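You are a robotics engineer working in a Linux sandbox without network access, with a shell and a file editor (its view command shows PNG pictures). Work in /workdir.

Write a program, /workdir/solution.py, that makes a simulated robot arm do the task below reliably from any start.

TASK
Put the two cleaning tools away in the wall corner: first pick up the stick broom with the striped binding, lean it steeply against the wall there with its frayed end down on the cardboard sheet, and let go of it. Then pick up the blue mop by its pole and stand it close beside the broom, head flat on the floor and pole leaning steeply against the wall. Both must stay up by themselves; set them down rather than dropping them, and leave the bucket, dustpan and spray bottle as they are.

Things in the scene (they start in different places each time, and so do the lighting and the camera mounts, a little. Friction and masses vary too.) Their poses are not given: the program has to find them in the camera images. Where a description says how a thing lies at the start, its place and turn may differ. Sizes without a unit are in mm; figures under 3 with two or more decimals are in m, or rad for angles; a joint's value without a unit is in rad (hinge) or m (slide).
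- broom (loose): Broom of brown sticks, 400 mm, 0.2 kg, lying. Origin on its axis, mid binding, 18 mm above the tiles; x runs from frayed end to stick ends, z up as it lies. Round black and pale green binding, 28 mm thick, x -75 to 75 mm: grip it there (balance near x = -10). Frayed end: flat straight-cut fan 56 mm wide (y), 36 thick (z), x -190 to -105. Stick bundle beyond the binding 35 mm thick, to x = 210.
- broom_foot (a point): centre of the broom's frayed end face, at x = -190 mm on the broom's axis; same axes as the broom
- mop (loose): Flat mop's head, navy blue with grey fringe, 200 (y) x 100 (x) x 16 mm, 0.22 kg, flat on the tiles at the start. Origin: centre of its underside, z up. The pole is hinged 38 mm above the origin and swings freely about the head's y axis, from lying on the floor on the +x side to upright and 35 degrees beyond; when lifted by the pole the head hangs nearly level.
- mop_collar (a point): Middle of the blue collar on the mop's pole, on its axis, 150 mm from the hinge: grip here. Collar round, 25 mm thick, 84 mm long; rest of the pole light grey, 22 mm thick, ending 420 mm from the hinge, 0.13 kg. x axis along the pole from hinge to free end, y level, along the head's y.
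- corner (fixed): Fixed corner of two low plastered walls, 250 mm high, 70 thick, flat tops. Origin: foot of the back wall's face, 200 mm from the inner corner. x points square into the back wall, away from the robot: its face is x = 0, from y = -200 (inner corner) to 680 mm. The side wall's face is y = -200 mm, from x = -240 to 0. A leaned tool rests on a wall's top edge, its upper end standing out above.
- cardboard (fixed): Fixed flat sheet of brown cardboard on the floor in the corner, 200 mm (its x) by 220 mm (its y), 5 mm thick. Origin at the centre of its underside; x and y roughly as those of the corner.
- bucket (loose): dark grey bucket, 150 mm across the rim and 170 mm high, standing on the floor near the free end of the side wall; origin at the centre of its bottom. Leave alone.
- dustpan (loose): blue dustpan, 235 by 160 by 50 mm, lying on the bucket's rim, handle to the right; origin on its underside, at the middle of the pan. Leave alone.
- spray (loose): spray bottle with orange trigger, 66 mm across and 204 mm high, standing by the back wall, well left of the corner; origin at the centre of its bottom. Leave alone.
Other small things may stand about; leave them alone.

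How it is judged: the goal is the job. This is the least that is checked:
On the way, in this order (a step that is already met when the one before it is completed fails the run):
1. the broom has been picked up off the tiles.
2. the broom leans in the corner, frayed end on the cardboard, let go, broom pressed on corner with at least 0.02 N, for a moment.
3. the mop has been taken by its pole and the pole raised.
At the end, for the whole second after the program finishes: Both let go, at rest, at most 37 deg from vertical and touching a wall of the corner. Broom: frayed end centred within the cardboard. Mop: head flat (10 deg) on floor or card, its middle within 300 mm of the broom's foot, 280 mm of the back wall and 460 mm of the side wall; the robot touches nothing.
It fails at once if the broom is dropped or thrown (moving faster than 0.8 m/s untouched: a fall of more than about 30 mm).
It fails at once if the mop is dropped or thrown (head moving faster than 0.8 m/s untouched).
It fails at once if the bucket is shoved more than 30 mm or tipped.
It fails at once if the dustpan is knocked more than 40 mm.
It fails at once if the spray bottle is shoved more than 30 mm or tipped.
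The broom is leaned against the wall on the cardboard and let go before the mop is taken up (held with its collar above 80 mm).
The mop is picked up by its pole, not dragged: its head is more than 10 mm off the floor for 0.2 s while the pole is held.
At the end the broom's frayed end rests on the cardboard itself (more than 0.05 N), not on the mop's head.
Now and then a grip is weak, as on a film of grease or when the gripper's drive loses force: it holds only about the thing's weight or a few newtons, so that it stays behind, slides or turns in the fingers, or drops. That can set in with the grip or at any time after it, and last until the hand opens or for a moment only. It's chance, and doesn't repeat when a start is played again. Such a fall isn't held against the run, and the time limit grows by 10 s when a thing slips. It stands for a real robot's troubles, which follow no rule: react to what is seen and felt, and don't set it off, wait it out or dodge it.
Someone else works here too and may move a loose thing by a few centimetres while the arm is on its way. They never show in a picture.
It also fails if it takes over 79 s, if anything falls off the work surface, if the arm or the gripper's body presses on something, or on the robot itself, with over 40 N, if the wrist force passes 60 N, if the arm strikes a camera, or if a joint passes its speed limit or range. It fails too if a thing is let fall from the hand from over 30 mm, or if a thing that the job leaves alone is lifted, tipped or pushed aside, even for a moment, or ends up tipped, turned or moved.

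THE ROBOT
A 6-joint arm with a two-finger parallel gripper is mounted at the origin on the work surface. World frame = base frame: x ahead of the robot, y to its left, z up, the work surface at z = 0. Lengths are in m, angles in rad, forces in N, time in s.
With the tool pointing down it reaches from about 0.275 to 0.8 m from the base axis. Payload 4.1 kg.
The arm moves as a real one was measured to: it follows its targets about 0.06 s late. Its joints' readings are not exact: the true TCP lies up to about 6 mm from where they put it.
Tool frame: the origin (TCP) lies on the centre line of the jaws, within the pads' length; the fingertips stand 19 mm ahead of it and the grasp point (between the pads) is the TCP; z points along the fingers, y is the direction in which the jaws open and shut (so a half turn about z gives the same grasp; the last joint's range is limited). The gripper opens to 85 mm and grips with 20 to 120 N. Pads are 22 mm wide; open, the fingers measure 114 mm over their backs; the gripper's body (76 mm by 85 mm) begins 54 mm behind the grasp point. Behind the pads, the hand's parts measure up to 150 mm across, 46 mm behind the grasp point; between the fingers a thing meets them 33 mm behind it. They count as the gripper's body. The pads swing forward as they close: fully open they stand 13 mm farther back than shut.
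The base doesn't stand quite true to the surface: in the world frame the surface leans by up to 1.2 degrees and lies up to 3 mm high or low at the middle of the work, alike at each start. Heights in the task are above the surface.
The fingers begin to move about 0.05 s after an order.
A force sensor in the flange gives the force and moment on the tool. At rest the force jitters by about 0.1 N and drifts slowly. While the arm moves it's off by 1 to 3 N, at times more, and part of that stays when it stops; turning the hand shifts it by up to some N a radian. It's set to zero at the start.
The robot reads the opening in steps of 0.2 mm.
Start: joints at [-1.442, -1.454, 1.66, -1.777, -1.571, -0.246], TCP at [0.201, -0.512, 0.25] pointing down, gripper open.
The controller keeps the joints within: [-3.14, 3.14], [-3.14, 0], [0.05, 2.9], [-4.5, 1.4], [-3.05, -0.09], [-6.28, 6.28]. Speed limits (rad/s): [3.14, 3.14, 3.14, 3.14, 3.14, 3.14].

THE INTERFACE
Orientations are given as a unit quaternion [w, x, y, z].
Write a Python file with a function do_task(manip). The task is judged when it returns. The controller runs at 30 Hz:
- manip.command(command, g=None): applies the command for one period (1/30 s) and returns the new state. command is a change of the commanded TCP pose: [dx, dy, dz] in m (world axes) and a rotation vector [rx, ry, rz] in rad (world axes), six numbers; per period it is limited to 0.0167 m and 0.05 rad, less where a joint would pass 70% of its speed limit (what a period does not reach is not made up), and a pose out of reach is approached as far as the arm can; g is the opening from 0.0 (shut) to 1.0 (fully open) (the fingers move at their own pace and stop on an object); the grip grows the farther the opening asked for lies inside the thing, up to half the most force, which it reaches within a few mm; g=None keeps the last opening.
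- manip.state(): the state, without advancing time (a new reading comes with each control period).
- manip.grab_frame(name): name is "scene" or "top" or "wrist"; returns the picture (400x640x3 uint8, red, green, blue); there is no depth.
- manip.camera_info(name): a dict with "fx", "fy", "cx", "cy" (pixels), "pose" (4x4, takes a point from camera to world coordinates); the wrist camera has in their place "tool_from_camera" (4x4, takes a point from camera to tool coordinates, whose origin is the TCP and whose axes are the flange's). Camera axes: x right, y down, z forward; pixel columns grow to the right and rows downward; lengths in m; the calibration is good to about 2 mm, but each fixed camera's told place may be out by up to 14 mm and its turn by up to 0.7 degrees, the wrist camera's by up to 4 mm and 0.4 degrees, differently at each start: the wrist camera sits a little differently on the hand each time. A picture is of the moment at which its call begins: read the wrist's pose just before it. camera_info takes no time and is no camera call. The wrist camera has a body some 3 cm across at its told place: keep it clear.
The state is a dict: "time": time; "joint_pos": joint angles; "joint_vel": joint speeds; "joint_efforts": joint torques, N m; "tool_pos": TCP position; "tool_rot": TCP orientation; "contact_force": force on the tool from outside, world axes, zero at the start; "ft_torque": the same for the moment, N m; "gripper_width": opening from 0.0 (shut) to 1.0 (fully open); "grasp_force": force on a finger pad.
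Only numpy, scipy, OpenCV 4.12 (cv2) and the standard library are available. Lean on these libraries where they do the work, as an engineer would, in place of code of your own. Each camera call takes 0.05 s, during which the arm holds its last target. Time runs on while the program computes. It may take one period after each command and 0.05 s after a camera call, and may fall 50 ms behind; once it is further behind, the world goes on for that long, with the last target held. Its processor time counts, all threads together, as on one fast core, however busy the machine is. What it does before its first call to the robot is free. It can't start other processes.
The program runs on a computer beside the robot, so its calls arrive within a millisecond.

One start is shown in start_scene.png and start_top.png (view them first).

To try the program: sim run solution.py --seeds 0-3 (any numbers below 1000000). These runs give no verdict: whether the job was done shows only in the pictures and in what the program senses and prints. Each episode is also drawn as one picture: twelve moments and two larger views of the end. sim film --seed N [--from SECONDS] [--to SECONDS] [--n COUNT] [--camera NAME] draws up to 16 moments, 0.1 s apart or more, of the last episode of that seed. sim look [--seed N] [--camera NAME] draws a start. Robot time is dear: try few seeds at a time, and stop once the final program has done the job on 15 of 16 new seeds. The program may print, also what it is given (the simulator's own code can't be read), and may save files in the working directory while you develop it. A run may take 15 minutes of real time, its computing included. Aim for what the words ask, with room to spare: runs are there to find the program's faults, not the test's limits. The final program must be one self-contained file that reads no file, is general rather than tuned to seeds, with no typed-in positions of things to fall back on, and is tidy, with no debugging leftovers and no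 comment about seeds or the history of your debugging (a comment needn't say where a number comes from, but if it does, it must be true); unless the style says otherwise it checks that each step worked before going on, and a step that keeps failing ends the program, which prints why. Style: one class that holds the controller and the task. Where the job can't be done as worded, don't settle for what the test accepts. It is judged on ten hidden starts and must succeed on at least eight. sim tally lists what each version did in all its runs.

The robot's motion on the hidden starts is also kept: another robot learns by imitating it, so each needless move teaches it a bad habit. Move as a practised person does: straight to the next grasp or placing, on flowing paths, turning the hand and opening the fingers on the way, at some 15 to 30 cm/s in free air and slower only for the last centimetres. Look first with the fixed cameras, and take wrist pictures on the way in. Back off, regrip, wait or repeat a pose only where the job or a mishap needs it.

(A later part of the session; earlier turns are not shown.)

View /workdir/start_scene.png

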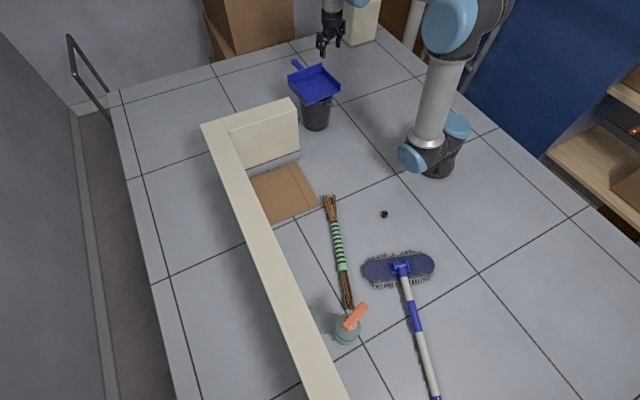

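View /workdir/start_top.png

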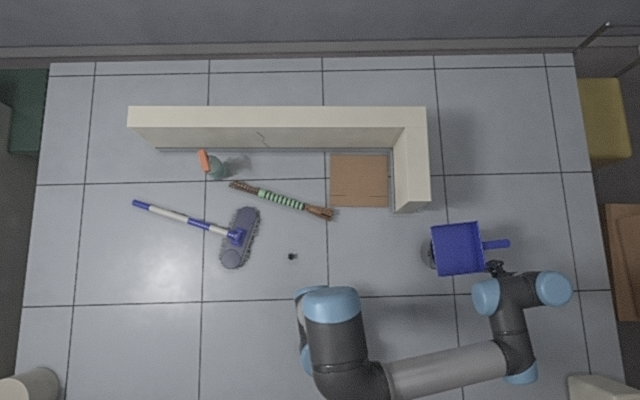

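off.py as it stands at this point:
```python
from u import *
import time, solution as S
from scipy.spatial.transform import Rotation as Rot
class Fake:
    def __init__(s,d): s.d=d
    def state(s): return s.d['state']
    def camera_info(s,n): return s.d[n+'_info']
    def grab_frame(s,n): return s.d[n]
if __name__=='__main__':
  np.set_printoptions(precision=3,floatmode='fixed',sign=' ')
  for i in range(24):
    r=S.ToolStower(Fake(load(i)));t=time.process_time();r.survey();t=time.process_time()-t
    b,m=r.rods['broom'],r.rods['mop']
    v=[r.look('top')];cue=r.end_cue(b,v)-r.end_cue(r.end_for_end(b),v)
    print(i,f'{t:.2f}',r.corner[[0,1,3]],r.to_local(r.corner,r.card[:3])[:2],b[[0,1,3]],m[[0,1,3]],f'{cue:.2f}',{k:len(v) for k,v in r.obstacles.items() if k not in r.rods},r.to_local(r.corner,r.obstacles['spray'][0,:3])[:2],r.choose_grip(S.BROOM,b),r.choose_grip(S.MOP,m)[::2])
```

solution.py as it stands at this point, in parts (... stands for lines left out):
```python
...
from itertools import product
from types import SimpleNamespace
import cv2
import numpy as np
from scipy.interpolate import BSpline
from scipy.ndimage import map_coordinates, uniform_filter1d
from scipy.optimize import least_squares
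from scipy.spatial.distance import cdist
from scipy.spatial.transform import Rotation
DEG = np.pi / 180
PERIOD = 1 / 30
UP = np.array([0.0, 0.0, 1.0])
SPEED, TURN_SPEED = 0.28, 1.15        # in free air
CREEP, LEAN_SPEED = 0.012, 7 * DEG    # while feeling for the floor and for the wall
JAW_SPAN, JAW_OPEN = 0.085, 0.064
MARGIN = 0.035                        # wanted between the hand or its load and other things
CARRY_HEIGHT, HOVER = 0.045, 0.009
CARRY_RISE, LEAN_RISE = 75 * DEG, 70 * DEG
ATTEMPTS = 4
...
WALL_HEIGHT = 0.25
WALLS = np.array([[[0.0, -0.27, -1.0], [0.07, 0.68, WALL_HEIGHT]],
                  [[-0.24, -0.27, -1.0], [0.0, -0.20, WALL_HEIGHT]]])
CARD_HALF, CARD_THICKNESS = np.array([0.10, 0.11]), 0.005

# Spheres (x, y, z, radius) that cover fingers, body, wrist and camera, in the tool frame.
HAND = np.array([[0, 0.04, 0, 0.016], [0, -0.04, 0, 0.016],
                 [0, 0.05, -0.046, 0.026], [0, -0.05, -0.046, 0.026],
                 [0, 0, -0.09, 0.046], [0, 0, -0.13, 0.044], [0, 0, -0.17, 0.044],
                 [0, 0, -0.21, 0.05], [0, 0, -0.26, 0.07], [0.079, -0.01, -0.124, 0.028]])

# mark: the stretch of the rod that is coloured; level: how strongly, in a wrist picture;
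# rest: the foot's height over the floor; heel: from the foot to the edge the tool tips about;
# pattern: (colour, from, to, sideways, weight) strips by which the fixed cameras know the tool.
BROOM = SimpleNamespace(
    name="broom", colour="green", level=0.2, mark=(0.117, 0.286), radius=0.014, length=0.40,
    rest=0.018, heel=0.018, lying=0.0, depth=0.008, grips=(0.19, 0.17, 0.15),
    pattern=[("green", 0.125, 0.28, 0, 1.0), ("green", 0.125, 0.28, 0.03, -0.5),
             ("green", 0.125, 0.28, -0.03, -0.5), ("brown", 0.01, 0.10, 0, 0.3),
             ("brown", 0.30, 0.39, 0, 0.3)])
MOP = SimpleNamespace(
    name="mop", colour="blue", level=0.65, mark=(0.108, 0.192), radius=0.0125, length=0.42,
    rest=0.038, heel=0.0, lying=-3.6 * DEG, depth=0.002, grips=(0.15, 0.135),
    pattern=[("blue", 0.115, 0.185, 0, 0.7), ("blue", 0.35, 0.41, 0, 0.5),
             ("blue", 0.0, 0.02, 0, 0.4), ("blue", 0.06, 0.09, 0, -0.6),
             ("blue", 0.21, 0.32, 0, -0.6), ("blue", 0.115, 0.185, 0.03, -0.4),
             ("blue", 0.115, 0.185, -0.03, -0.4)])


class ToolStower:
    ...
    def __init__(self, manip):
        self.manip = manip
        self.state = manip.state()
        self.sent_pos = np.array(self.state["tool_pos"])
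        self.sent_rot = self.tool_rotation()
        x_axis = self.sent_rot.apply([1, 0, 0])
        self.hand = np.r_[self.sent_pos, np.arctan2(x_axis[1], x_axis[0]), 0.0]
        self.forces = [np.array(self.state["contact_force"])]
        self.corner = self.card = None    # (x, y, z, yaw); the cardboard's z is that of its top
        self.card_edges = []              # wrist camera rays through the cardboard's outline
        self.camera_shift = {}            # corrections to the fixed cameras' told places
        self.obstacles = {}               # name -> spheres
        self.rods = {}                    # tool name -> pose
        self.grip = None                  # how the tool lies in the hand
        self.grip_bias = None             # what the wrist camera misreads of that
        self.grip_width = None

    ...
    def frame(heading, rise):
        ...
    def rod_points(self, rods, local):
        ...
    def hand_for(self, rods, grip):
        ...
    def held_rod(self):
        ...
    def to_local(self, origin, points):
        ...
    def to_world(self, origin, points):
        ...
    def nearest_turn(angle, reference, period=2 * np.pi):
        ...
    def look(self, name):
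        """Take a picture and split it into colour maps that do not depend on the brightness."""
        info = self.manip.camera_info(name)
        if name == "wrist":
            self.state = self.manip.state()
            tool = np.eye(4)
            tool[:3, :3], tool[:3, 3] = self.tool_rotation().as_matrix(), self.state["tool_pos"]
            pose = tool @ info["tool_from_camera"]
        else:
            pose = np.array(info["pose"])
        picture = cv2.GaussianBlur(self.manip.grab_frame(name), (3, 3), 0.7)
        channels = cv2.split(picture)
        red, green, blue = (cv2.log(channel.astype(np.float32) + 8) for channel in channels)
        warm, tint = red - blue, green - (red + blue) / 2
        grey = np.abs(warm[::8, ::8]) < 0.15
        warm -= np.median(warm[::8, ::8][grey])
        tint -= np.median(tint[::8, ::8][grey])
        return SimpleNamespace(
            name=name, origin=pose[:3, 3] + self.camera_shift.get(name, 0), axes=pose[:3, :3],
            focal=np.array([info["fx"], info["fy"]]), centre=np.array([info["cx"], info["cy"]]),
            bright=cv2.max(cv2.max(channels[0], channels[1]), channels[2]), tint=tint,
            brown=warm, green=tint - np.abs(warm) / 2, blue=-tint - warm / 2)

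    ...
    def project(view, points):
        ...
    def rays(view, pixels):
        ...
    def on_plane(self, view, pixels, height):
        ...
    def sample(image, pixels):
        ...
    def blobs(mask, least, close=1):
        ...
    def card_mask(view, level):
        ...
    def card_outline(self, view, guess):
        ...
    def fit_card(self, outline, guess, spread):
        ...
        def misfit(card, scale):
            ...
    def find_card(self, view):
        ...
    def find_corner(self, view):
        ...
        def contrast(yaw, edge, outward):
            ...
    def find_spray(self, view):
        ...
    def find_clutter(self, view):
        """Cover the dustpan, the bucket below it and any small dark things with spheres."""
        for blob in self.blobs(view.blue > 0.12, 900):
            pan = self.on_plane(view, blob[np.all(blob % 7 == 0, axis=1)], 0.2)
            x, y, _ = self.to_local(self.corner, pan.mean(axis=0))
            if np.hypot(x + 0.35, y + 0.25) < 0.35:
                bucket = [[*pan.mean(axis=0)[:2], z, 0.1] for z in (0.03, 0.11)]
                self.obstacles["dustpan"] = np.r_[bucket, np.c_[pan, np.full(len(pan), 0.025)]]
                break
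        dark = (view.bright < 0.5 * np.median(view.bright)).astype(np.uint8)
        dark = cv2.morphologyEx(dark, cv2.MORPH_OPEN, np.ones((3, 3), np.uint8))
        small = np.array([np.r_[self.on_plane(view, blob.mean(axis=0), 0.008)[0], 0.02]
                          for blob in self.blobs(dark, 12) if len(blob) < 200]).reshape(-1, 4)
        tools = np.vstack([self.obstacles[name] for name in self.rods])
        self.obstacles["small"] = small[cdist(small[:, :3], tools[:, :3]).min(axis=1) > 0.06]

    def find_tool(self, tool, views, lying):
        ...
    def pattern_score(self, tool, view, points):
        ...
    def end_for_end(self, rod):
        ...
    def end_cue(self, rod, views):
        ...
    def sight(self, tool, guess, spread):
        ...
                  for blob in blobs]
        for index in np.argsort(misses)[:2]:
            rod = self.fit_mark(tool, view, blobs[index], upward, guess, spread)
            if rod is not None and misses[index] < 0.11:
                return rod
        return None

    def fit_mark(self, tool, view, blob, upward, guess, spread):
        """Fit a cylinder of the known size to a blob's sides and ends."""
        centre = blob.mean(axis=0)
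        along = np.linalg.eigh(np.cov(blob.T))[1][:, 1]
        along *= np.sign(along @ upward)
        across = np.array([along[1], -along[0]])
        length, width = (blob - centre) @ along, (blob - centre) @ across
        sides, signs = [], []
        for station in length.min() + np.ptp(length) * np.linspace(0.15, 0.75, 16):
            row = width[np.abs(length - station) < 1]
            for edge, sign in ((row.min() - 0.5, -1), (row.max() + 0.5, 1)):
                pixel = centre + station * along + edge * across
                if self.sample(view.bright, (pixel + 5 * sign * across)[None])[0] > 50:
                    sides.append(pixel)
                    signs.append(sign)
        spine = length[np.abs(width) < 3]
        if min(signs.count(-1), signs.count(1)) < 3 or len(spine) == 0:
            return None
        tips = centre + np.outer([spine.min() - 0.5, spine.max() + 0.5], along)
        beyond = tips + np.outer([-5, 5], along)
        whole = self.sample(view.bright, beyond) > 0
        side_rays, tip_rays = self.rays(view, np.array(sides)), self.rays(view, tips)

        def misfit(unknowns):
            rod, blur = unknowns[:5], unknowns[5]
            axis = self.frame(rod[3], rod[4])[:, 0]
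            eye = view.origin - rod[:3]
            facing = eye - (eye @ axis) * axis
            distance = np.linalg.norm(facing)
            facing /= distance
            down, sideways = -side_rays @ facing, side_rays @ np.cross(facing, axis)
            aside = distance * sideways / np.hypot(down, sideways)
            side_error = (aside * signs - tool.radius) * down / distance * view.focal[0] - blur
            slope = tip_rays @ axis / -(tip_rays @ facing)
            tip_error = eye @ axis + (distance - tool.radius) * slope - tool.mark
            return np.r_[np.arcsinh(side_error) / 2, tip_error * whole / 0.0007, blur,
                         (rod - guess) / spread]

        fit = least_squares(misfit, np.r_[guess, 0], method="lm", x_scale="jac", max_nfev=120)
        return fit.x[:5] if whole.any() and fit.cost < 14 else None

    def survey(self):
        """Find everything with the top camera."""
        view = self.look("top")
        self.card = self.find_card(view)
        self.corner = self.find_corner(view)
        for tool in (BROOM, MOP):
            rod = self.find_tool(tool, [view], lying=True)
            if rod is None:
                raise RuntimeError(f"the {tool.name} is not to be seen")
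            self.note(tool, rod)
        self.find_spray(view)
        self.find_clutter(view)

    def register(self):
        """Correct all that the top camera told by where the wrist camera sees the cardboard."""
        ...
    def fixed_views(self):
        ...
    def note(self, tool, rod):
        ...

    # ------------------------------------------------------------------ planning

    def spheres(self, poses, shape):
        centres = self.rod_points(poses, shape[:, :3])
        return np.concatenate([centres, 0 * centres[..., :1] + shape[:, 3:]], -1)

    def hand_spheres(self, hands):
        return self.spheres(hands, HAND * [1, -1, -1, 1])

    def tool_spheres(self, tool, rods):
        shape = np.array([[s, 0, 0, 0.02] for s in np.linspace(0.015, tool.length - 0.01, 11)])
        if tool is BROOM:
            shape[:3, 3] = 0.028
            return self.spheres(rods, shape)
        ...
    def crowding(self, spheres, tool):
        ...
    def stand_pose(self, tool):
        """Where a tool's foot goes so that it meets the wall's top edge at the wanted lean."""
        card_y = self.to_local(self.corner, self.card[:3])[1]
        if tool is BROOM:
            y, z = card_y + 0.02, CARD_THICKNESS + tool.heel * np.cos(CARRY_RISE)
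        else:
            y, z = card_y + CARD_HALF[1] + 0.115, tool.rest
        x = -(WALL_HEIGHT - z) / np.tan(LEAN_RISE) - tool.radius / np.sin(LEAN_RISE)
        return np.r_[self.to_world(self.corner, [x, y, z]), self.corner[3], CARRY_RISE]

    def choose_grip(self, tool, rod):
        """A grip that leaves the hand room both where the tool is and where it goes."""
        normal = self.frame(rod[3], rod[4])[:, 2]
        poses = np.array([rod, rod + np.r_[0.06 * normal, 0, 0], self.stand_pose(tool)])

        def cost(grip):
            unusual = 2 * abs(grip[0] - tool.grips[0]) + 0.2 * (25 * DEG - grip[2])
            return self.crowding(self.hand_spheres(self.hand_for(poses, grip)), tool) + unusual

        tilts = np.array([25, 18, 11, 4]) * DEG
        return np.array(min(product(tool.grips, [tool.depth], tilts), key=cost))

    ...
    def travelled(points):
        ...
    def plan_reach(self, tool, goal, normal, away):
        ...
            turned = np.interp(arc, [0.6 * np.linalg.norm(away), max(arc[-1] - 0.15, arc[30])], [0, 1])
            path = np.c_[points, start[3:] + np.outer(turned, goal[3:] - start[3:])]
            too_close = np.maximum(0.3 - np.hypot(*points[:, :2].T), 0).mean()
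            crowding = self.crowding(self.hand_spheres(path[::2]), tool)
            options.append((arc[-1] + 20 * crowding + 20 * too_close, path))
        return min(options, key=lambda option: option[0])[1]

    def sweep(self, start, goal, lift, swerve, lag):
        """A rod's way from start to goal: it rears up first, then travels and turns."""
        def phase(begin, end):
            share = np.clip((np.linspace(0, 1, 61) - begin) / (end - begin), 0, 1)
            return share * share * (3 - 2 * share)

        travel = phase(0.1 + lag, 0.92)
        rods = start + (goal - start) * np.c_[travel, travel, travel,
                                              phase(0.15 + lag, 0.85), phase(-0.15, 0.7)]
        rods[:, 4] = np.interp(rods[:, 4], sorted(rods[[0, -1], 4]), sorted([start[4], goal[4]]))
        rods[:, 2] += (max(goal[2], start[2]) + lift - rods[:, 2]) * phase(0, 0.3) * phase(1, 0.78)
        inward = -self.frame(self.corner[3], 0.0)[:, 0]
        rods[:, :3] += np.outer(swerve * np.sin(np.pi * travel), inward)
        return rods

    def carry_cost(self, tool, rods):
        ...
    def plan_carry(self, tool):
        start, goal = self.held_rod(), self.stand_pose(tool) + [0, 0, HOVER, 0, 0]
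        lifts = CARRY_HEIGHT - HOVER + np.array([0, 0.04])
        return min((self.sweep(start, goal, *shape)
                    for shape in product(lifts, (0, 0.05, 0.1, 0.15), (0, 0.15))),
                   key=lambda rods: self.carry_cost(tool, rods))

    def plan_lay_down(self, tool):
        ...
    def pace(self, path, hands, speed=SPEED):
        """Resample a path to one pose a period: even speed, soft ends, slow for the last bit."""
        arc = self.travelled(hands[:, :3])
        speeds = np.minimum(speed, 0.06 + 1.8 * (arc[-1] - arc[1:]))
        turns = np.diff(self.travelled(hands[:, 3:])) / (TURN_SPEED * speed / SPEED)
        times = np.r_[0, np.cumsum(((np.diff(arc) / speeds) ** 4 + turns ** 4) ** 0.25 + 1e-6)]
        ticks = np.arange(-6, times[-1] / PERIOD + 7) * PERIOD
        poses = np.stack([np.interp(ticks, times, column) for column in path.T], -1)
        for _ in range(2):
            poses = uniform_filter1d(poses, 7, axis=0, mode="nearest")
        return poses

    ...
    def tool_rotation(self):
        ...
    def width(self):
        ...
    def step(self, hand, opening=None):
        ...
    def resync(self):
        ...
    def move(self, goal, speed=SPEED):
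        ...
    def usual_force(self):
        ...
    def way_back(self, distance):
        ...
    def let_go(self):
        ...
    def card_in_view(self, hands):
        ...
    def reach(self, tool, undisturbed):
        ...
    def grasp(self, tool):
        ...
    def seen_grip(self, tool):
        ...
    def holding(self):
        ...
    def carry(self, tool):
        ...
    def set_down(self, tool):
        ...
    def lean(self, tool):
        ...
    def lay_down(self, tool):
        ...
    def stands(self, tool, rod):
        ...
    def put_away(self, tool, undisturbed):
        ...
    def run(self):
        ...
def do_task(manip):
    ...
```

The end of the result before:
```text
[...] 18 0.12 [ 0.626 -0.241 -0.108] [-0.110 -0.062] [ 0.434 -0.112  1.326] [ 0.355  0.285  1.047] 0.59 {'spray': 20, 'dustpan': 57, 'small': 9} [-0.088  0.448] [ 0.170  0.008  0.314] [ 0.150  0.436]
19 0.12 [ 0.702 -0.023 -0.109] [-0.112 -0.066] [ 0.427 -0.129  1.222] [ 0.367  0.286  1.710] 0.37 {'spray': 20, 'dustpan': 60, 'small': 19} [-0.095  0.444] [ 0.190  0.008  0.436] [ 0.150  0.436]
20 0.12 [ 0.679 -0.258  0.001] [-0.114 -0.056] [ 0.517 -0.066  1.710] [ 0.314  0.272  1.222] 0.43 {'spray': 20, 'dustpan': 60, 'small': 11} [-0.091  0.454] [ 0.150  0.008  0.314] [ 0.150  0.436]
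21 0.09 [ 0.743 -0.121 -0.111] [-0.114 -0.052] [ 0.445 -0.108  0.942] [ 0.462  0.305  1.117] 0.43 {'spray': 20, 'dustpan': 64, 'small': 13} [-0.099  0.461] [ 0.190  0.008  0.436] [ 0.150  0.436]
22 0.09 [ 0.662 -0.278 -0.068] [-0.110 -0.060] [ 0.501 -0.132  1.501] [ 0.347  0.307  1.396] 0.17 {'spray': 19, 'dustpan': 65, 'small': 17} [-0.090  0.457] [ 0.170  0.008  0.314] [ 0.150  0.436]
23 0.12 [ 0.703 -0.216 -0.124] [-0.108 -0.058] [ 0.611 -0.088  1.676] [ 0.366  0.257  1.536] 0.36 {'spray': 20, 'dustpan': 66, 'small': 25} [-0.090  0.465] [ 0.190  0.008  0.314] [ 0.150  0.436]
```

```bash
cd /workdir; python3 - <<'E'
s=open('solution.py').read()
s=s.replace('''        self.obstacles["small"] = small[cdist(small[:, :3], tools[:, :3]).min(axis=1) > 0.06]
''','''        x, y, _ = self.to_local(self.corner, small[:, :3]).T
        on_floor = (x > -0.55) & (x < -0.04) & (y > -0.16) & (y < 0.9)
        apart = cdist(small[:, :3], tools[:, :3]).min(axis=1) > 0.06
        self.obstacles["small"] = small[on_floor & apart]
''')
open('solution.py','w').write(s)
E
cat > off2.py <<'E'
from off import *
log,pics,o=pickle.load(open('d/ex1.pkl','rb'))
f=Fake(load(0));r=S.ToolStower(f);r.survey();print(r.card)
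def setp(k): f.d['state'],f.d['wrist'],f.d['wrist_info']=pics[k]
for k in (3,4,2):
    setp(k);t=time.process_time();r.register();print(k,r.card,len(r.card_edges[-1]),time.process_time()-t)
for tool,ks in ((S.BROOM,(4,5,6,7,8)),(S.MOP,(10,11,12,13))):
  for sp in ([0.05, 0.05, 0.01, 0.5, 0.02],[0.05, 0.05, 0.05, 0.5, 0.3]):
    for k in ks:
        setp(k);t=time.process_time();print(tool.name,k,r.sight(tool,r.rods[tool.name]+[.03,-.03,0,.1,0],sp),round(time.process_time()-t,3))
E
cat > kin.py <<'E'
from off import *
from scipy.optimize import least_squares
def fk(q):
  d=[.1625,0,0,.1333,.0997,.0996+.154];a=[0,-.425,-.3922,0,0,0];al=[np.pi/2,0,0,np.pi/2,-np.pi/2,0];T=np.diag([-1.,-1,1,1]);Ts=[]
  for i in range(6):
    c,s,ca,sa=np.cos(q[i]),np.sin(q[i]),np.cos(al[i]),np.sin(al[i]);T=T@np.array([[c,-s*ca,s*sa,a[i]*c],[s,c*ca,-c*sa,a[i]*s],[0,sa,ca,d[i]],[0,0,0,1]]);Ts.append(T)
  return Ts
def ik(h,q,R):
  for _ in range(6):
    Ts=fk(q);T=Ts[-1];e=np.r_[h[:3]-T[:3,3],Rot.from_matrix(R@T[:3,:3].T).as_rotvec()]
    if abs(e).max()<1e-5:break
    F=[np.eye(4)]+Ts[:5];J=np.array([np.r_[np.cross(f[:3,2],T[:3,3]-f[:3,3]),f[:3,2]] for f in F]).T;q=q+np.linalg.solve(J,e)
  return q
def gaps(r,sp,skip):
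    flat=sp.reshape(-1,4);out={}
    for n,o in r.obstacles.items():
        if n!=skip and len(o): out[n[:3]]=int(1000*(S.cdist(flat[:,:3],o[:,:3])-o[:,3]-flat[:,3:]).min())
    l=r.to_local(r.corner,flat[:,:3])[:,None];o=np.maximum(S.WALLS[:,0]-l,l-S.WALLS[:,1]);out['wall']=int(1000*(np.linalg.norm(np.maximum(o,0),axis=2).min(1)-flat[:,3]).min())
    return {k:v for k,v in out.items() if v<30}
def arm(r,H,q):
    Q=[];sp=[]
    for h in H:
        q=ik(h,q,r.frame(h[3],h[4])*[1,-1,-1]);Q.append(q);T=fk(q)
        sp+=[np.r_[T[2][:3,3],.06],np.r_[T[3][:3,3],.06],np.r_[T[4][:3,3],.06]]+[np.r_[T[1][:3,3]*a+T[2][:3,3]*(1-a),.05] for a in (.2,.4)]
    return np.array(Q),np.array(sp)
if __name__=='__main__':
 AQ=[]
 for i in range(24):
    d=load(i);r=S.ToolStower(Fake(d));r.survey();q=d['state']['joint_pos'];print('seed',i,len(r.obstacles['small']))
    for tool in (S.BROOM,S.MOP):
        rod=r.rods[tool.name];t=time.process_time();g=r.choose_grip(tool,rod);p=r.plan_reach(tool,r.hand_for(rod,g),r.frame(rod[3],rod[4])[:,2],r.way_back(.08));p=r.pace(p,p);t=time.process_time()-t
        Q,sp=arm(r,p,q);q=Q[-1];AQ.append(Q)
        print(f'  {tool.name[0]} reach {len(p)/30:.1f}s cpu{t:.2f} z{p[:,2].max():.2f} v{abs(np.diff(Q,axis=0)).max()*30:.1f}',gaps(r,r.hand_spheres(p),tool.name),gaps(r,sp,tool.name),r.card_in_view(p).max() if tool is S.BROOM else '',end=' | ')
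        r.hand=p[-1];r.grip=g;t=time.process_time();c=r.plan_carry(tool);c=r.pace(c,r.hand_for(c,g));t=time.process_time()-t;p=r.hand_for(c,g)
        Q,sp=arm(r,p,q);q=Q[-1];AQ.append(Q)
        print(f'carry {len(p)/30:.1f}s cpu{t:.2f} z{c[:,2].max():.2f} v{abs(np.diff(Q,axis=0)).max()*30:.1f}',gaps(r,r.hand_spheres(p),tool.name),gaps(r,sp,tool.name),gaps(r,r.tool_spheres(tool,c),tool.name))
        e=r.stand_pose(tool);e[4]=S.LEAN_RISE;r.note(tool,e);r.hand=r.hand_for(e,g)
 AQ=np.vstack(AQ);print(AQ.min(0),AQ.max(0))
E
python3 off2.py; OMP_NUM_THREADS=1 python3 kin.py
```

```text
[ 0.5161 -0.353   0.005  -0.0989]
3 [ 0.5109 -0.3491  0.0045 -0.0871] 128 0.013435681000000033
4 [ 0.5112 -0.349   0.0059 -0.0856] 83 0.013370237000000174
2 [ 0.5104 -0.3476  0.0071 -0.0877] 71 0.013132060000000001
broom 4 [ 0.4548 -0.1738  0.017   1.4883 -0.0025] 0.021
broom 5 [ 0.4536 -0.176   0.0178  1.474  -0.0008] 0.022
broom 6 [ 0.4539 -0.1735  0.0206  1.472   0.    ] 0.017
broom 7 [ 0.4563 -0.1723  0.0228  1.4774 -0.0017] 0.02
broom 8 [ 0.4573 -0.1725  0.024   1.4784 -0.0092] 0.017
broom 4 [ 0.4538 -0.1815  0.0127  1.4919 -0.0869] 0.017
broom 5 [ 0.4526 -0.184   0.0016  1.4734  0.0422] 0.016
broom 6 [ 0.4539 -0.1737  0.0208  1.4721 -0.0028] 0.016
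broom 7 [ 0.4562 -0.1736  0.0244  1.4778 -0.0216] 0.017
broom 8 [ 0.4571 -0.1748  0.0266  1.4788 -0.041 ] 0.018
mop 10 [ 0.327   0.3107  0.041   1.3422 -0.0639] 0.016
mop 11 [ 0.3266  0.311   0.0408  1.3376 -0.0645] 0.015
mop 12 [ 0.3286  0.3117  0.043   1.3428 -0.0665] 0.016
mop 13 [ 0.3287  0.3116  0.0431  1.3405 -0.0702] 0.016
mop 10 [ 0.3264  0.3075  0.0444  1.345  -0.1358] 0.018
mop 11 [ 0.3257  0.3067  0.0446  1.3408 -0.1489] 0.016
mop 12 [ 0.3273  0.3057  0.0465  1.3465 -0.1475] 0.016
mop 13 [ 0.3271  0.3036  0.0462  1.3466 -0.1476] 0.017
seed 0 2
  b reach 4.3s cpu0.01 z0.31 v0.7 {'dus': 11} {} 25 | carry 3.3s cpu0.02 z0.05 v2.0 {} {'dus': -11} {'spr': 29, 'wall': 20}
  m reach 4.7s cpu0.01 z0.26 v1.3 {'bro': 6, 'wall': 28} {'dus': -2}  | carry 4.0s cpu0.02 z0.08 v0.8 {} {} {'spr': 29, 'wall': 15}
seed 1 1
  b reach 4.2s cpu0.01 z0.31 v0.7 {'dus': 10} {} 25 | carry 2.8s cpu0.01 z0.05 v1.6 {} {} {'spr': 28, 'wall': 20}
  m reach 4.4s cpu0.01 z0.26 v1.3 {'bro': 6, 'wall': 28} {}  | carry 4.0s cpu0.02 z0.12 v0.9 {} {} {'spr': 4, 'wall': 15}
seed 2 1
  b reach 4.0s cpu0.01 z0.31 v0.8 {'dus': 23} {} 25 | carry 2.9s cpu0.01 z0.05 v1.6 {} {'dus': 24} {'spr': -2, 'wall': 20}
  m reach 4.7s cpu0.01 z0.30 v1.0 {'bro': 6, 'wall': 28} {}  | carry 4.1s cpu0.02 z0.12 v1.0 {} {} {'wall': 15}
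seed 3 0
  b reach 4.3s cpu0.01 z0.31 v0.7 {'dus': 9} {} 25 | carry 2.9s cpu0.01 z0.05 v1.6 {} {} {'wall': 20}
  m reach 3.8s cpu0.01 z0.25 v1.3 {'bro': 6, 'wall': 28} {}  | carry 3.0s cpu0.02 z0.08 v1.1 {} {} {'wall': 15}
seed 4 0
  b reach 4.1s cpu0.01 z0.31 v0.7 {'dus': 20} {} 25 | carry 2.8s cpu0.01 z0.05 v1.5 {} {} {'wall': 20}
  m reach 3.8s cpu0.01 z0.25 v1.2 {'bro': 6, 'wall': 28} {}  | carry 3.0s cpu0.02 z0.08 v1.1 {} {} {'wall': 15}
seed 5 1
  b reach 4.0s cpu0.01 z0.31 v0.7 {'dus': 13} {} 23 | carry 2.8s cpu0.02 z0.05 v1.7 {} {} {'wall': 20}
  m reach 4.3s cpu0.01 z0.25 v1.2 {'bro': 6, 'wall': 28} {}  | carry 3.5s cpu0.03 z0.08 v1.0 {} {} {'wall': 15}
seed 6 0
  b reach 4.3s cpu0.01 z0.31 v0.8 {'dus': 11} {} 25 | carry 3.2s cpu0.02 z0.05 v1.6 {} {'dus': 22} {'mop': 26, 'spr': 26, 'wall': 20}
  m reach 4.5s cpu0.01 z0.26 v0.9 {'bro': 6, 'wall': 28} {'dus': 29}  | carry 3.7s cpu0.03 z0.08 v1.0 {} {} {'wall': 15}
seed 7 0
  b reach 4.1s cpu0.01 z0.31 v0.7 {'dus': 16} {} 24 | carry 2.8s cpu0.02 z0.05 v1.7 {} {} {'mop': 28, 'wall': 20}
  m reach 3.8s cpu0.01 z0.25 v1.4 {'bro': 6, 'wall': 28} {}  | carry 3.1s cpu0.03 z0.08 v1.1 {} {} {'wall': 15}
seed 8 2
  b reach 3.9s cpu0.01 z0.31 v0.9 {'dus': 10} {} 23 | carry 2.8s cpu0.02 z0.05 v1.8 {} {} {'dus': 25, 'wall': 20}
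  m reach 4.5s cpu0.01 z0.26 v1.0 {'bro': 6, 'wall': 28} {}  | carry 3.7s cpu0.03 z0.08 v1.0 {} {} {'wall': 15}
seed 9 1
  b reach 4.4s cpu0.01 z0.31 v0.7 {'dus': 12} {} 25 | carry 3.4s cpu0.02 z0.09 v1.5 {} {'dus': 27} {'mop': -14, 'wall': 20}
  m reach 4.2s cpu0.01 z0.25 v1.0 {'bro': 6, 'wall': 28} {}  | carry 3.4s cpu0.02 z0.08 v0.9 {} {} {'wall': 15}
seed 10 0
  b reach 4.3s cpu0.01 z0.31 v0.9 {} {} 25 | carry 3.2s cpu0.02 z0.05 v1.6 {} {'dus': 20} {'mop': 19, 'wall': 20}
  m reach 4.6s cpu0.01 z0.26 v1.1 {'bro': 6, 'wall': 28} {'dus': 28}  | carry 3.7s cpu0.03 z0.08 v0.9 {} {} {'wall': 15}
seed 11 1
  b reach 4.2s cpu0.01 z0.31 v0.7 {'dus': 20} {} 25 | carry 2.9s cpu0.02 z0.05 v1.7 {} {} {'wall': 20}
  m reach 4.2s cpu0.01 z0.25 v1.2 {'bro': 6, 'wall': 28} {}  | carry 3.5s cpu0.03 z0.08 v0.9 {} {} {'wall': 15}
seed 12 1
  b reach 4.1s cpu0.01 z0.31 v0.7 {'dus': 26} {} 20 | carry 2.8s cpu0.01 z0.05 v1.7 {} {} {'wall': 20}
  m reach 4.1s cpu0.01 z0.25 v1.2 {'bro': 6, 'wall': 28} {}  | carry 3.5s cpu0.02 z0.08 v1.0 {} {} {'spr': 26, 'wall': 15}
seed 13 0
  b reach 4.3s cpu0.01 z0.31 v0.7 {} {} 25 | carry 2.8s cpu0.01 z0.05 v1.4 {} {'dus': 16} {'spr': 22, 'wall': 20}
  m reach 4.0s cpu0.01 z0.34 v1.4 {'bro': 6, 'spr': 21, 'wall': 28} {'dus': 25}  | carry 3.1s cpu0.02 z0.08 v1.1 {} {} {'wall': 15}
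seed 14 2
  b reach 4.3s cpu0.01 z0.31 v0.7 {'dus': 9} {} 25 | carry 2.9s cpu0.01 z0.05 v1.7 {} {} {'wall': 20}
  m reach 4.1s cpu0.01 z0.25 v1.3 {'bro': 6, 'wall': 28} {}  | carry 3.3s cpu0.02 z0.08 v0.9 {} {} {'wall': 15}
seed 15 0
  b reach 4.4s cpu0.01 z0.31 v0.7 {'dus': 10} {} 25 | carry 3.0s cpu0.01 z0.05 v1.5 {} {} {'wall': 20}
  m reach 4.1s cpu0.01 z0.25 v1.2 {'bro': 6, 'wall': 28} {}  | carry 3.3s cpu0.02 z0.08 v0.9 {} {} {'wall': 15}
seed 16 1
  b reach 4.5s cpu0.01 z0.31 v0.7 {'spr': 29, 'dus': 11} {} 20 | carry 3.4s cpu0.01 z0.05 v2.5 {} {'dus': 1} {'mop': 27, 'spr': 28, 'wall': 20}
  m reach 4.5s cpu0.01 z0.25 v1.2 {'bro': 6, 'wall': 28} {'dus': 6}  | carry 3.6s cpu0.03 z0.08 v1.0 {'spr': 29} {} {'wall': 15}
seed 17 0
  b reach 4.3s cpu0.01 z0.31 v0.7 {'dus': 10} {} 23 | carry 3.2s cpu0.01 z0.05 v1.4 {} {'dus': 29} {'wall': 20}
  m reach 4.7s cpu0.01 z0.26 v0.9 {'bro': 6, 'wall': 28} {}  | carry 3.8s cpu0.02 z0.08 v0.9 {} {} {'wall': 15}
seed 18 1
  b reach 4.3s cpu0.01 z0.31 v0.7 {'dus': 24} {} 25 | carry 3.6s cpu0.01 z0.09 v2.8 {} {'dus': -23} {'spr': 4, 'wall': 20}
  m reach 4.3s cpu0.01 z0.24 v1.5 {'bro': 5} {'dus': -17}  | carry 3.6s cpu0.02 z0.08 v0.9 {} {} {'wall': 15}
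seed 19 0
  b reach 4.3s cpu0.01 z0.31 v0.7 {'dus': 19, 'wall': 28} {} 25 | carry 2.9s cpu0.02 z0.05 v1.6 {} {} {'wall': 20}
  m reach 4.1s cpu0.01 z0.25 v1.3 {'bro': 6, 'wall': 28} {}  | carry 3.5s cpu0.02 z0.08 v1.0 {} {} {'wall': 15}
seed 20 2
  b reach 4.6s cpu0.01 z0.31 v0.7 {'spr': 26, 'dus': 11} {} 25 | carry 3.4s cpu0.01 z0.05 v1.9 {'spr': 26} {'dus': -31} {'mop': 18, 'wall': 20}
  m reach 4.4s cpu0.01 z0.24 v1.3 {'bro': 7} {'dus': -29}  | carry 3.7s cpu0.02 z0.08 v0.9 {} {} {'wall': 15}
seed 21 0
  b reach 4.2s cpu0.01 z0.31 v0.7 {'dus': 11} {} 25 | carry 2.8s cpu0.02 z0.05 v1.4 {} {} {'wall': 20}
  m reach 4.0s cpu0.01 z0.25 v1.1 {'bro': 6, 'wall': 28} {}  | carry 3.3s cpu0.02 z0.08 v1.0 {} {} {'wall': 15}
seed 22 2
  b reach 4.4s cpu0.01 z0.31 v0.7 {'spr': 29, 'dus': 12} {} 25 | carry 3.4s cpu0.02 z0.05 v2.4 {'spr': 29} {'dus': -25} {'spr': 19, 'wall': 20}
  m reach 4.6s cpu0.01 z0.25 v1.3 {'bro': 5} {'dus': -18}  | carry 3.8s cpu0.03 z0.08 v0.8 {} {} {'wall': 15}
seed 23 0
  b reach 4.7s cpu0.01 z0.31 v0.6 {'dus': 10} {} 25 | carry 3.4s cpu0.02 z0.05 v1.8 {} {'dus': 21} {'spr': 27, 'wall': 20}
  m reach 4.4s cpu0.01 z0.25 v1.4 {'bro': 6, 'wall': 28} {'dus': 25}  | carry 3.6s cpu0.03 z0.08 v1.0 {} {} {'wall': 15}
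[-1.4408 -2.1407  0.7423 -3.3555 -2.0071 -3.7291] [ 0.8297 -0.6152  2.4942 -1.1414 -0.4901 -1.46  ]
```

```bash
cd /workdir; python3 - <<'E'
s=open('solution.py').read()
def rep(a,b):
    global s
    assert s.count(a)==1,a
    s=s.replace(a,b)
rep('''[0, 0, -0.21, 0.05], [0, 0, -0.26, 0.07], [0.079, -0.01, -0.124, 0.028]])
''','''[0, 0, -0.21, 0.046], [0, 0, -0.26, 0.055], [0.079, -0.01, -0.124, 0.028]])
# The wrist's links: TCP to the fifth axis, on to the fourth, and sideways to the forearm.
WRIST_LINKS, WRIST_RADIUS = (0.254, 0.100, 0.133), 0.05
''')
rep('''    def hand_spheres(self, hands):
        return self.spheres(hands, HAND * [1, -1, -1, 1])
''','''    def wrist_joints(self, hands):
        """For hand poses: the wrist's centre and the directions of the fourth and fifth axes."""
        backward = self.frame(hands[..., 3], hands[..., 4])[..., 2]
        centre = hands[..., :3] + WRIST_LINKS[0] * backward
        radius = np.maximum(np.hypot(centre[..., 0], centre[..., 1]), WRIST_LINKS[2])
        swing = np.arctan2(centre[..., 1], centre[..., 0]) - np.arcsin(WRIST_LINKS[2] / radius)
        fourth = self.frame(swing, 0 * swing)[..., 1]
        fifth = np.cross(fourth, backward)
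        return centre, fourth, fifth / np.linalg.norm(fifth, axis=-1, keepdims=True)

    def hand_spheres(self, hands):
        """Spheres that cover the hand and the arm as far as the forearm's end."""
        centre, fourth, fifth = self.wrist_joints(hands)
        joint = centre - WRIST_LINKS[1] * fifth
        arm = np.stack([joint - out * fourth for out in (-0.01, 0.05, 0.1, 0.145)], -2)
        arm = np.concatenate([arm, np.full_like(arm[..., :1], WRIST_RADIUS)], -1)
        return np.concatenate([self.spheres(hands, HAND * [1, -1, -1, 1]), arm], -2)
''')
rep('''        turns = np.diff(self.travelled(hands[:, 3:])) / (TURN_SPEED * speed / SPEED)
''','''        turns = np.maximum(np.diff(self.travelled(hands[:, 3:])),
                           0.8 * np.diff(self.travelled(self.wrist_joints(hands)[2])))
        turns /= TURN_SPEED * speed / SPEED
''')
rep('''y, z = card_y + 0.02, CARD''','''y, z = card_y + self.broom_offset, CARD''')
rep('''        self.grip = None                  # how''','''        self.broom_offset = 0.0           # of the broom's place from the cardboard's middle
        self.grip = None                  # how''')
rep('''        poses = np.array([rod, rod + np.r_[0.06 * normal, 0, 0], self.stand_pose(tool)])

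        def cost(grip):
            unusual = 2 * abs(grip[0] - tool.grips[0]) + 0.2 * (25 * DEG - grip[2])
            return self.crowding(self.hand_spheres(self.hand_for(poses, grip)), tool) + unusual

        tilts = np.array([25, 18, 11, 4]) * DEG
''','''        poses = np.array([rod, rod + np.r_[0.06 * normal, 0, 0], self.stand_pose(tool)])

        def cost(grip):
            unusual = abs(grip[0] - tool.grips[0]) + 0.1 * abs(25 * DEG - grip[2])
            return self.crowding(self.hand_spheres(self.hand_for(poses, grip)), tool) + unusual

        tilts = np.array([30, 25, 19, 12, 4]) * DEG
''')
rep("grips=(0.19, 0.17, 0.15)","grips=(0.19, 0.21, 0.17, 0.15)")
rep("grips=(0.15, 0.135)","grips=(0.15, 0.165, 0.135)")
rep('''        self.find_clutter(view)

''','''        self.find_clutter(view)
        self.choose_broom_place()

''')
rep('''    def choose_grip(''','''    def choose_broom_place(self):
        """Shift the broom's place towards the mop's as far as the arm needs to clear the dustpan."""
        for self.broom_offset in (0.015, 0.035, 0.055):
            hand = self.hand_for(self.stand_pose(BROOM), [0.17, BROOM.depth, 19 * DEG])
            if self.crowding(self.hand_spheres(hand), BROOM) < 0.01:
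                break

    def choose_grip(''')
rep("def sweep(self, start, goal, lift, swerve, lag):","def sweep(self, start, goal, lift, swerve, lag):")
rep("phase(0.15 + lag, 0.85), phase(-0.15, 0.7)]","phase(0.05 + lag, 0.8), phase(-0.25, 0.9 - lag)]")
rep("(0, 0.05, 0.1, 0.15), (0, 0.15))","(0, 0.05, 0.1, 0.15), (0, 0.12, 0.24))")
rep("bright=cv2.max(","picture=picture, bright=cv2.max(")
rep('''        side_rays, tip_rays = self.rays(view, np.array(sides)), self.rays(view, tips)
''','''        side_rays = self.rays(view, self.sharpen(view, np.array(sides), across))
        tip_rays = self.rays(view, self.sharpen(view, tips, along))
''')
rep('''    def fit_mark(''','''    def sharpen(self, view, pixels, direction):
        """Move rough edge points to where the colour changes most along a direction."""
        steps = np.arange(-4.0, 4.1)
        probes = (pixels[:, None] + steps[:, None] * direction).astype(np.float32)
        profiles = cv2.remap(view.picture, probes, None, cv2.INTER_LINEAR,
                             borderMode=cv2.BORDER_REPLICATE).astype(float)
        weights = (np.diff(profiles, axis=1) ** 2).sum(axis=2) ** 2 + 1e-6
        return pixels + np.outer(weights @ (steps[1:] - 0.5) / weights.sum(axis=1), direction)

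    def fit_mark(''')
open('solution.py','w').write(s)
E
sed -i 's/\.06\]/.05]/g; s/print(.seed.,i,len(r.obstacles\[.small.\]))/print("seed",i,r.broom_offset)/; s/{tool.name\[0\]} reach/{tool.name[0]} {g[0]:.2f} {g[2]*57.3:.0f} reach/' kin.py; python3 off2.py; OMP_NUM_THREADS=1 python3 kin.py | sed "s/'wall': \(15\|20\|28\)//g; s/cpu0.0[12] //g;s/'//g"
```

```text
[ 0.5161 -0.353   0.005  -0.0989]
3 [ 0.5109 -0.3491  0.0045 -0.0871] 128 0.018759711999999817
4 [ 0.5112 -0.349   0.0059 -0.0856] 83 0.019103051999999954
2 [ 0.5104 -0.3476  0.0071 -0.0877] 71 0.02150591199999985
broom 4 [ 0.4545 -0.172   0.0183  1.4837 -0.0013] 0.032
broom 5 [ 0.4527 -0.1764  0.0159  1.4695 -0.0022] 0.035
broom 6 [ 0.455  -0.1741  0.0195  1.4781 -0.002 ] 0.025
broom 7 [ 0.4563 -0.1743  0.0201  1.4784 -0.0021] 0.028
broom 8 [ 0.4553 -0.173   0.0219  1.47   -0.0034] 0.033
broom 4 [ 0.4542 -0.1766  0.0145  1.4874 -0.0407] 0.025
broom 5 [ 0.4503 -0.1917 -0.0081  1.4671  0.0284] 0.027
broom 6 [ 0.455  -0.1763  0.0238  1.4799 -0.0548] 0.023
broom 7 [ 0.4564 -0.1758  0.0219  1.4798 -0.0256] 0.026
broom 8 [ 0.4552 -0.1743  0.0232  1.4708 -0.019 ] 0.026
mop 10 [ 0.3272  0.313   0.0459  1.3398 -0.0633] 0.021
mop 11 [ 0.3278  0.313   0.0456  1.342  -0.0641] 0.023
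mop 12 [ 0.3294  0.3132  0.0451  1.3457 -0.0661] 0.021
mop 13 [ 0.3295  0.3136  0.045   1.3414 -0.0682] 0.023
mop 10 [ 0.3266  0.3098  0.0501  1.3431 -0.1405] 0.024
mop 11 [ 0.327   0.3087  0.0503  1.346  -0.1552] 0.022
mop 12 [ 0.3283  0.3077  0.0483  1.3497 -0.1401] 0.022
mop 13 [ 0.3283  0.3084  0.0471  1.3444 -0.1182] 0.023
seed 0 0.055
  b 0.19 25 reach 4.3s z0.31 v0.8 {spr: 27, dus: 11} {} 25 | carry 3.4s cpu0.04 z0.05 v1.6 {spr: 27, dus: 28} {dus: 28} {}
  m 0.15 25 reach 4.6s z0.26 v1.1 {bro: 6, } {}  | carry 3.7s cpu0.05 z0.08 v0.7 {} {} {spr: 29, sma: 26, }
seed 1 0.015
  b 0.19 25 reach 4.2s z0.31 v0.7 {dus: 10} {} 25 | carry 2.7s cpu0.04 z0.05 v1.3 {} {} {spr: 28, wall: 14}
  m 0.15 25 reach 4.4s z0.26 v1.3 {bro: 6, } {}  | carry 3.8s cpu0.04 z0.12 v0.9 {} {} {spr: 4, }
seed 2 0.055
  b 0.19 30 reach 4.1s z0.31 v0.8 {dus: 23} {} 25 | carry 3.4s cpu0.04 z0.09 v1.8 {} {} {spr: -2, }
  m 0.15 25 reach 4.6s z0.30 v1.0 {bro: 6, } {}  | carry 4.0s cpu0.05 z0.12 v1.0 {} {} {}
seed 3 0.015
  b 0.19 25 reach 4.3s z0.31 v0.7 {dus: 9} {} 25 | carry 2.7s cpu0.04 z0.05 v1.3 {} {} {}
  m 0.15 25 reach 3.8s z0.25 v1.3 {bro: 6, } {}  | carry 3.1s cpu0.05 z0.08 v0.9 {} {} {}
seed 4 0.035
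  b 0.19 25 reach 4.1s z0.31 v0.7 {dus: 20} {} 25 | carry 2.6s cpu0.04 z0.05 v1.2 {} {} {}
  m 0.15 25 reach 3.8s z0.25 v1.3 {bro: 6, } {}  | carry 3.1s cpu0.04 z0.08 v0.9 {} {} {}
seed 5 0.055
  b 0.19 25 reach 4.0s z0.31 v0.7 {dus: 13} {} 23 | carry 2.5s cpu0.03 z0.05 v1.5 {} {} {wall: 16}
  m 0.15 25 reach 4.2s z0.25 v1.2 {bro: 6, } {}  | carry 3.4s cpu0.03 z0.08 v0.8 {} {} {}
seed 6 0.055
  b 0.19 30 reach 4.3s z0.31 v0.8 {dus: 11} {} 25 | carry 3.3s cpu0.04 z0.05 v1.6 {} {} {mop: 26, spr: 26, }
  m 0.15 25 reach 4.5s z0.30 v1.0 {bro: 6, } {}  | carry 3.7s cpu0.05 z0.08 v1.0 {} {} {}
seed 7 0.015
  b 0.19 25 reach 4.1s z0.31 v0.7 {dus: 16} {} 24 | carry 2.6s cpu0.04 z0.05 v1.4 {} {} {mop: 28, }
  m 0.15 25 reach 3.8s z0.25 v1.4 {bro: 6, } {}  | carry 3.1s cpu0.05 z0.08 v0.9 {} {} {}
seed 8 0.055
  b 0.19 25 reach 3.9s z0.31 v0.9 {dus: 10} {} 23 | carry 2.6s cpu0.04 z0.05 v1.5 {} {} {dus: 25, }
  m 0.15 25 reach 4.4s z0.26 v1.0 {bro: 6, } {}  | carry 3.8s cpu0.05 z0.12 v0.8 {spr: 28} {} {}
seed 9 0.055
  b 0.19 25 reach 4.4s z0.31 v0.7 {dus: 12} {} 25 | carry 3.3s cpu0.04 z0.05 v1.7 {} {} {mop: -14, }
  m 0.15 25 reach 4.1s z0.25 v1.1 {bro: 6, } {}  | carry 3.3s cpu0.05 z0.08 v0.7 {} {} {}
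seed 10 0.055
  b 0.19 30 reach 4.3s z0.31 v0.9 {} {} 25 | carry 3.4s cpu0.04 z0.05 v1.7 {} {} {mop: 19, }
  m 0.15 25 reach 4.4s z0.26 v1.0 {bro: 6, } {}  | carry 3.7s cpu0.05 z0.08 v0.7 {} {} {}
seed 11 0.035
  b 0.19 25 reach 4.2s z0.31 v0.7 {dus: 20} {} 25 | carry 2.7s cpu0.04 z0.05 v1.5 {} {} {}
  m 0.15 25 reach 4.2s z0.25 v1.2 {bro: 6, } {}  | carry 3.4s cpu0.05 z0.08 v0.7 {} {} {}
seed 12 0.055
  b 0.19 25 reach 4.1s z0.31 v0.7 {dus: 26} {} 20 | carry 2.6s cpu0.03 z0.05 v1.4 {} {} {}
  m 0.15 25 reach 4.0s z0.25 v1.2 {bro: 6, } {}  | carry 3.4s cpu0.04 z0.08 v0.8 {} {} {spr: 26, }
seed 13 0.055
  b 0.19 30 reach 4.3s z0.31 v0.7 {} {} 25 | carry 2.7s cpu0.04 z0.05 v1.1 {} {} {spr: 22, }
  m 0.15 25 reach 3.9s z0.34 v1.3 {bro: 6, spr: 21, } {}  | carry 3.1s cpu0.04 z0.08 v1.0 {} {} {}
seed 14 0.055
  b 0.19 25 reach 4.3s z0.31 v0.7 {dus: 9} {} 25 | carry 2.7s cpu0.04 z0.05 v1.4 {} {} {}
  m 0.15 25 reach 4.0s z0.25 v1.3 {bro: 6, } {}  | carry 3.3s cpu0.04 z0.08 v0.8 {} {} {}
seed 15 0.015
  b 0.19 25 reach 4.4s z0.31 v0.7 {dus: 10} {} 25 | carry 2.8s cpu0.03 z0.05 v1.3 {} {} {}
  m 0.15 25 reach 4.1s z0.25 v1.2 {bro: 6, } {}  | carry 3.2s cpu0.03 z0.08 v0.8 {} {} {}
seed 16 0.055
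  b 0.17 19 reach 4.4s z0.31 v0.7 {dus: 11} {} 21 | carry 3.4s cpu0.03 z0.05 v1.9 {} {} {mop: 27, spr: 28, }
  m 0.15 25 reach 4.4s z0.25 v1.1 {bro: 5} {}  | carry 3.7s cpu0.03 z0.08 v1.1 {} {} {}
seed 17 0.055
  b 0.19 25 reach 4.3s z0.31 v0.7 {dus: 10} {} 23 | carry 3.2s cpu0.03 z0.05 v1.3 {} {} {}
  m 0.15 25 reach 4.6s z0.26 v0.9 {bro: 6, } {}  | carry 3.7s cpu0.03 z0.08 v0.8 {} {} {}
seed 18 0.055
  b 0.15 30 reach 4.3s z0.31 v0.7 {spr: 24, dus: 24} {spr: 27} 25 | carry 3.5s z0.09 v1.5 {spr: 24, dus: 23} {spr: 27, dus: 27} {spr: 0, }
  m 0.15 25 reach 4.2s z0.24 v1.2 {bro: 7, dus: 27} {}  | carry 3.5s cpu0.03 z0.12 v0.8 {spr: 28} {} {}
seed 19 0.015
  b 0.19 25 reach 4.3s z0.31 v0.7 {dus: 19, } {} 25 | carry 2.7s cpu0.03 z0.05 v1.3 {} {} {}
  m 0.15 25 reach 4.1s z0.25 v1.3 {bro: 6, } {}  | carry 3.3s cpu0.03 z0.08 v0.8 {} {} {}
seed 20 0.055
  b 0.15 30 reach 4.6s z0.31 v0.9 {spr: 10, dus: 11} {spr: 24} 25 | carry 3.5s cpu0.03 z0.05 v1.3 {spr: 10, dus: 27} {spr: 24} {mop: 18, }
  m 0.15 25 reach 4.3s z0.24 v1.0 {bro: 7} {}  | carry 3.6s cpu0.03 z0.08 v0.8 {} {} {}
seed 21 0.015
  b 0.19 25 reach 4.2s z0.31 v0.7 {dus: 11} {} 25 | carry 2.6s cpu0.03 z0.05 v1.2 {} {} {}
  m 0.15 25 reach 4.0s z0.25 v1.1 {bro: 6, } {}  | carry 3.3s cpu0.03 z0.08 v0.9 {} {} {}
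seed 22 0.055
  b 0.19 25 reach 4.5s z0.31 v0.7 {spr: 12, dus: 12} {spr: 23} 25 | carry 3.7s z0.09 v1.5 {spr: 12} {spr: 23} {spr: 15, }
  m 0.15 25 reach 4.5s z0.26 v1.1 {bro: 6, } {}  | carry 3.7s cpu0.03 z0.08 v0.7 {} {} {}
seed 23 0.055
  b 0.19 19 reach 4.7s z0.31 v0.6 {dus: 10} {} 25 | carry 3.5s cpu0.03 z0.05 v1.7 {wall: 22} {} {spr: 26, }
  m 0.15 25 reach 4.3s z0.25 v1.4 {bro: 6, } {}  | carry 3.5s cpu0.03 z0.08 v0.8 {} {} {}
[-1.4408 -1.937   0.7386 -3.3282 -2.0944 -3.7595] [ 0.8297 -0.6152  2.4332 -1.138  -0.6304 -1.4487]
```

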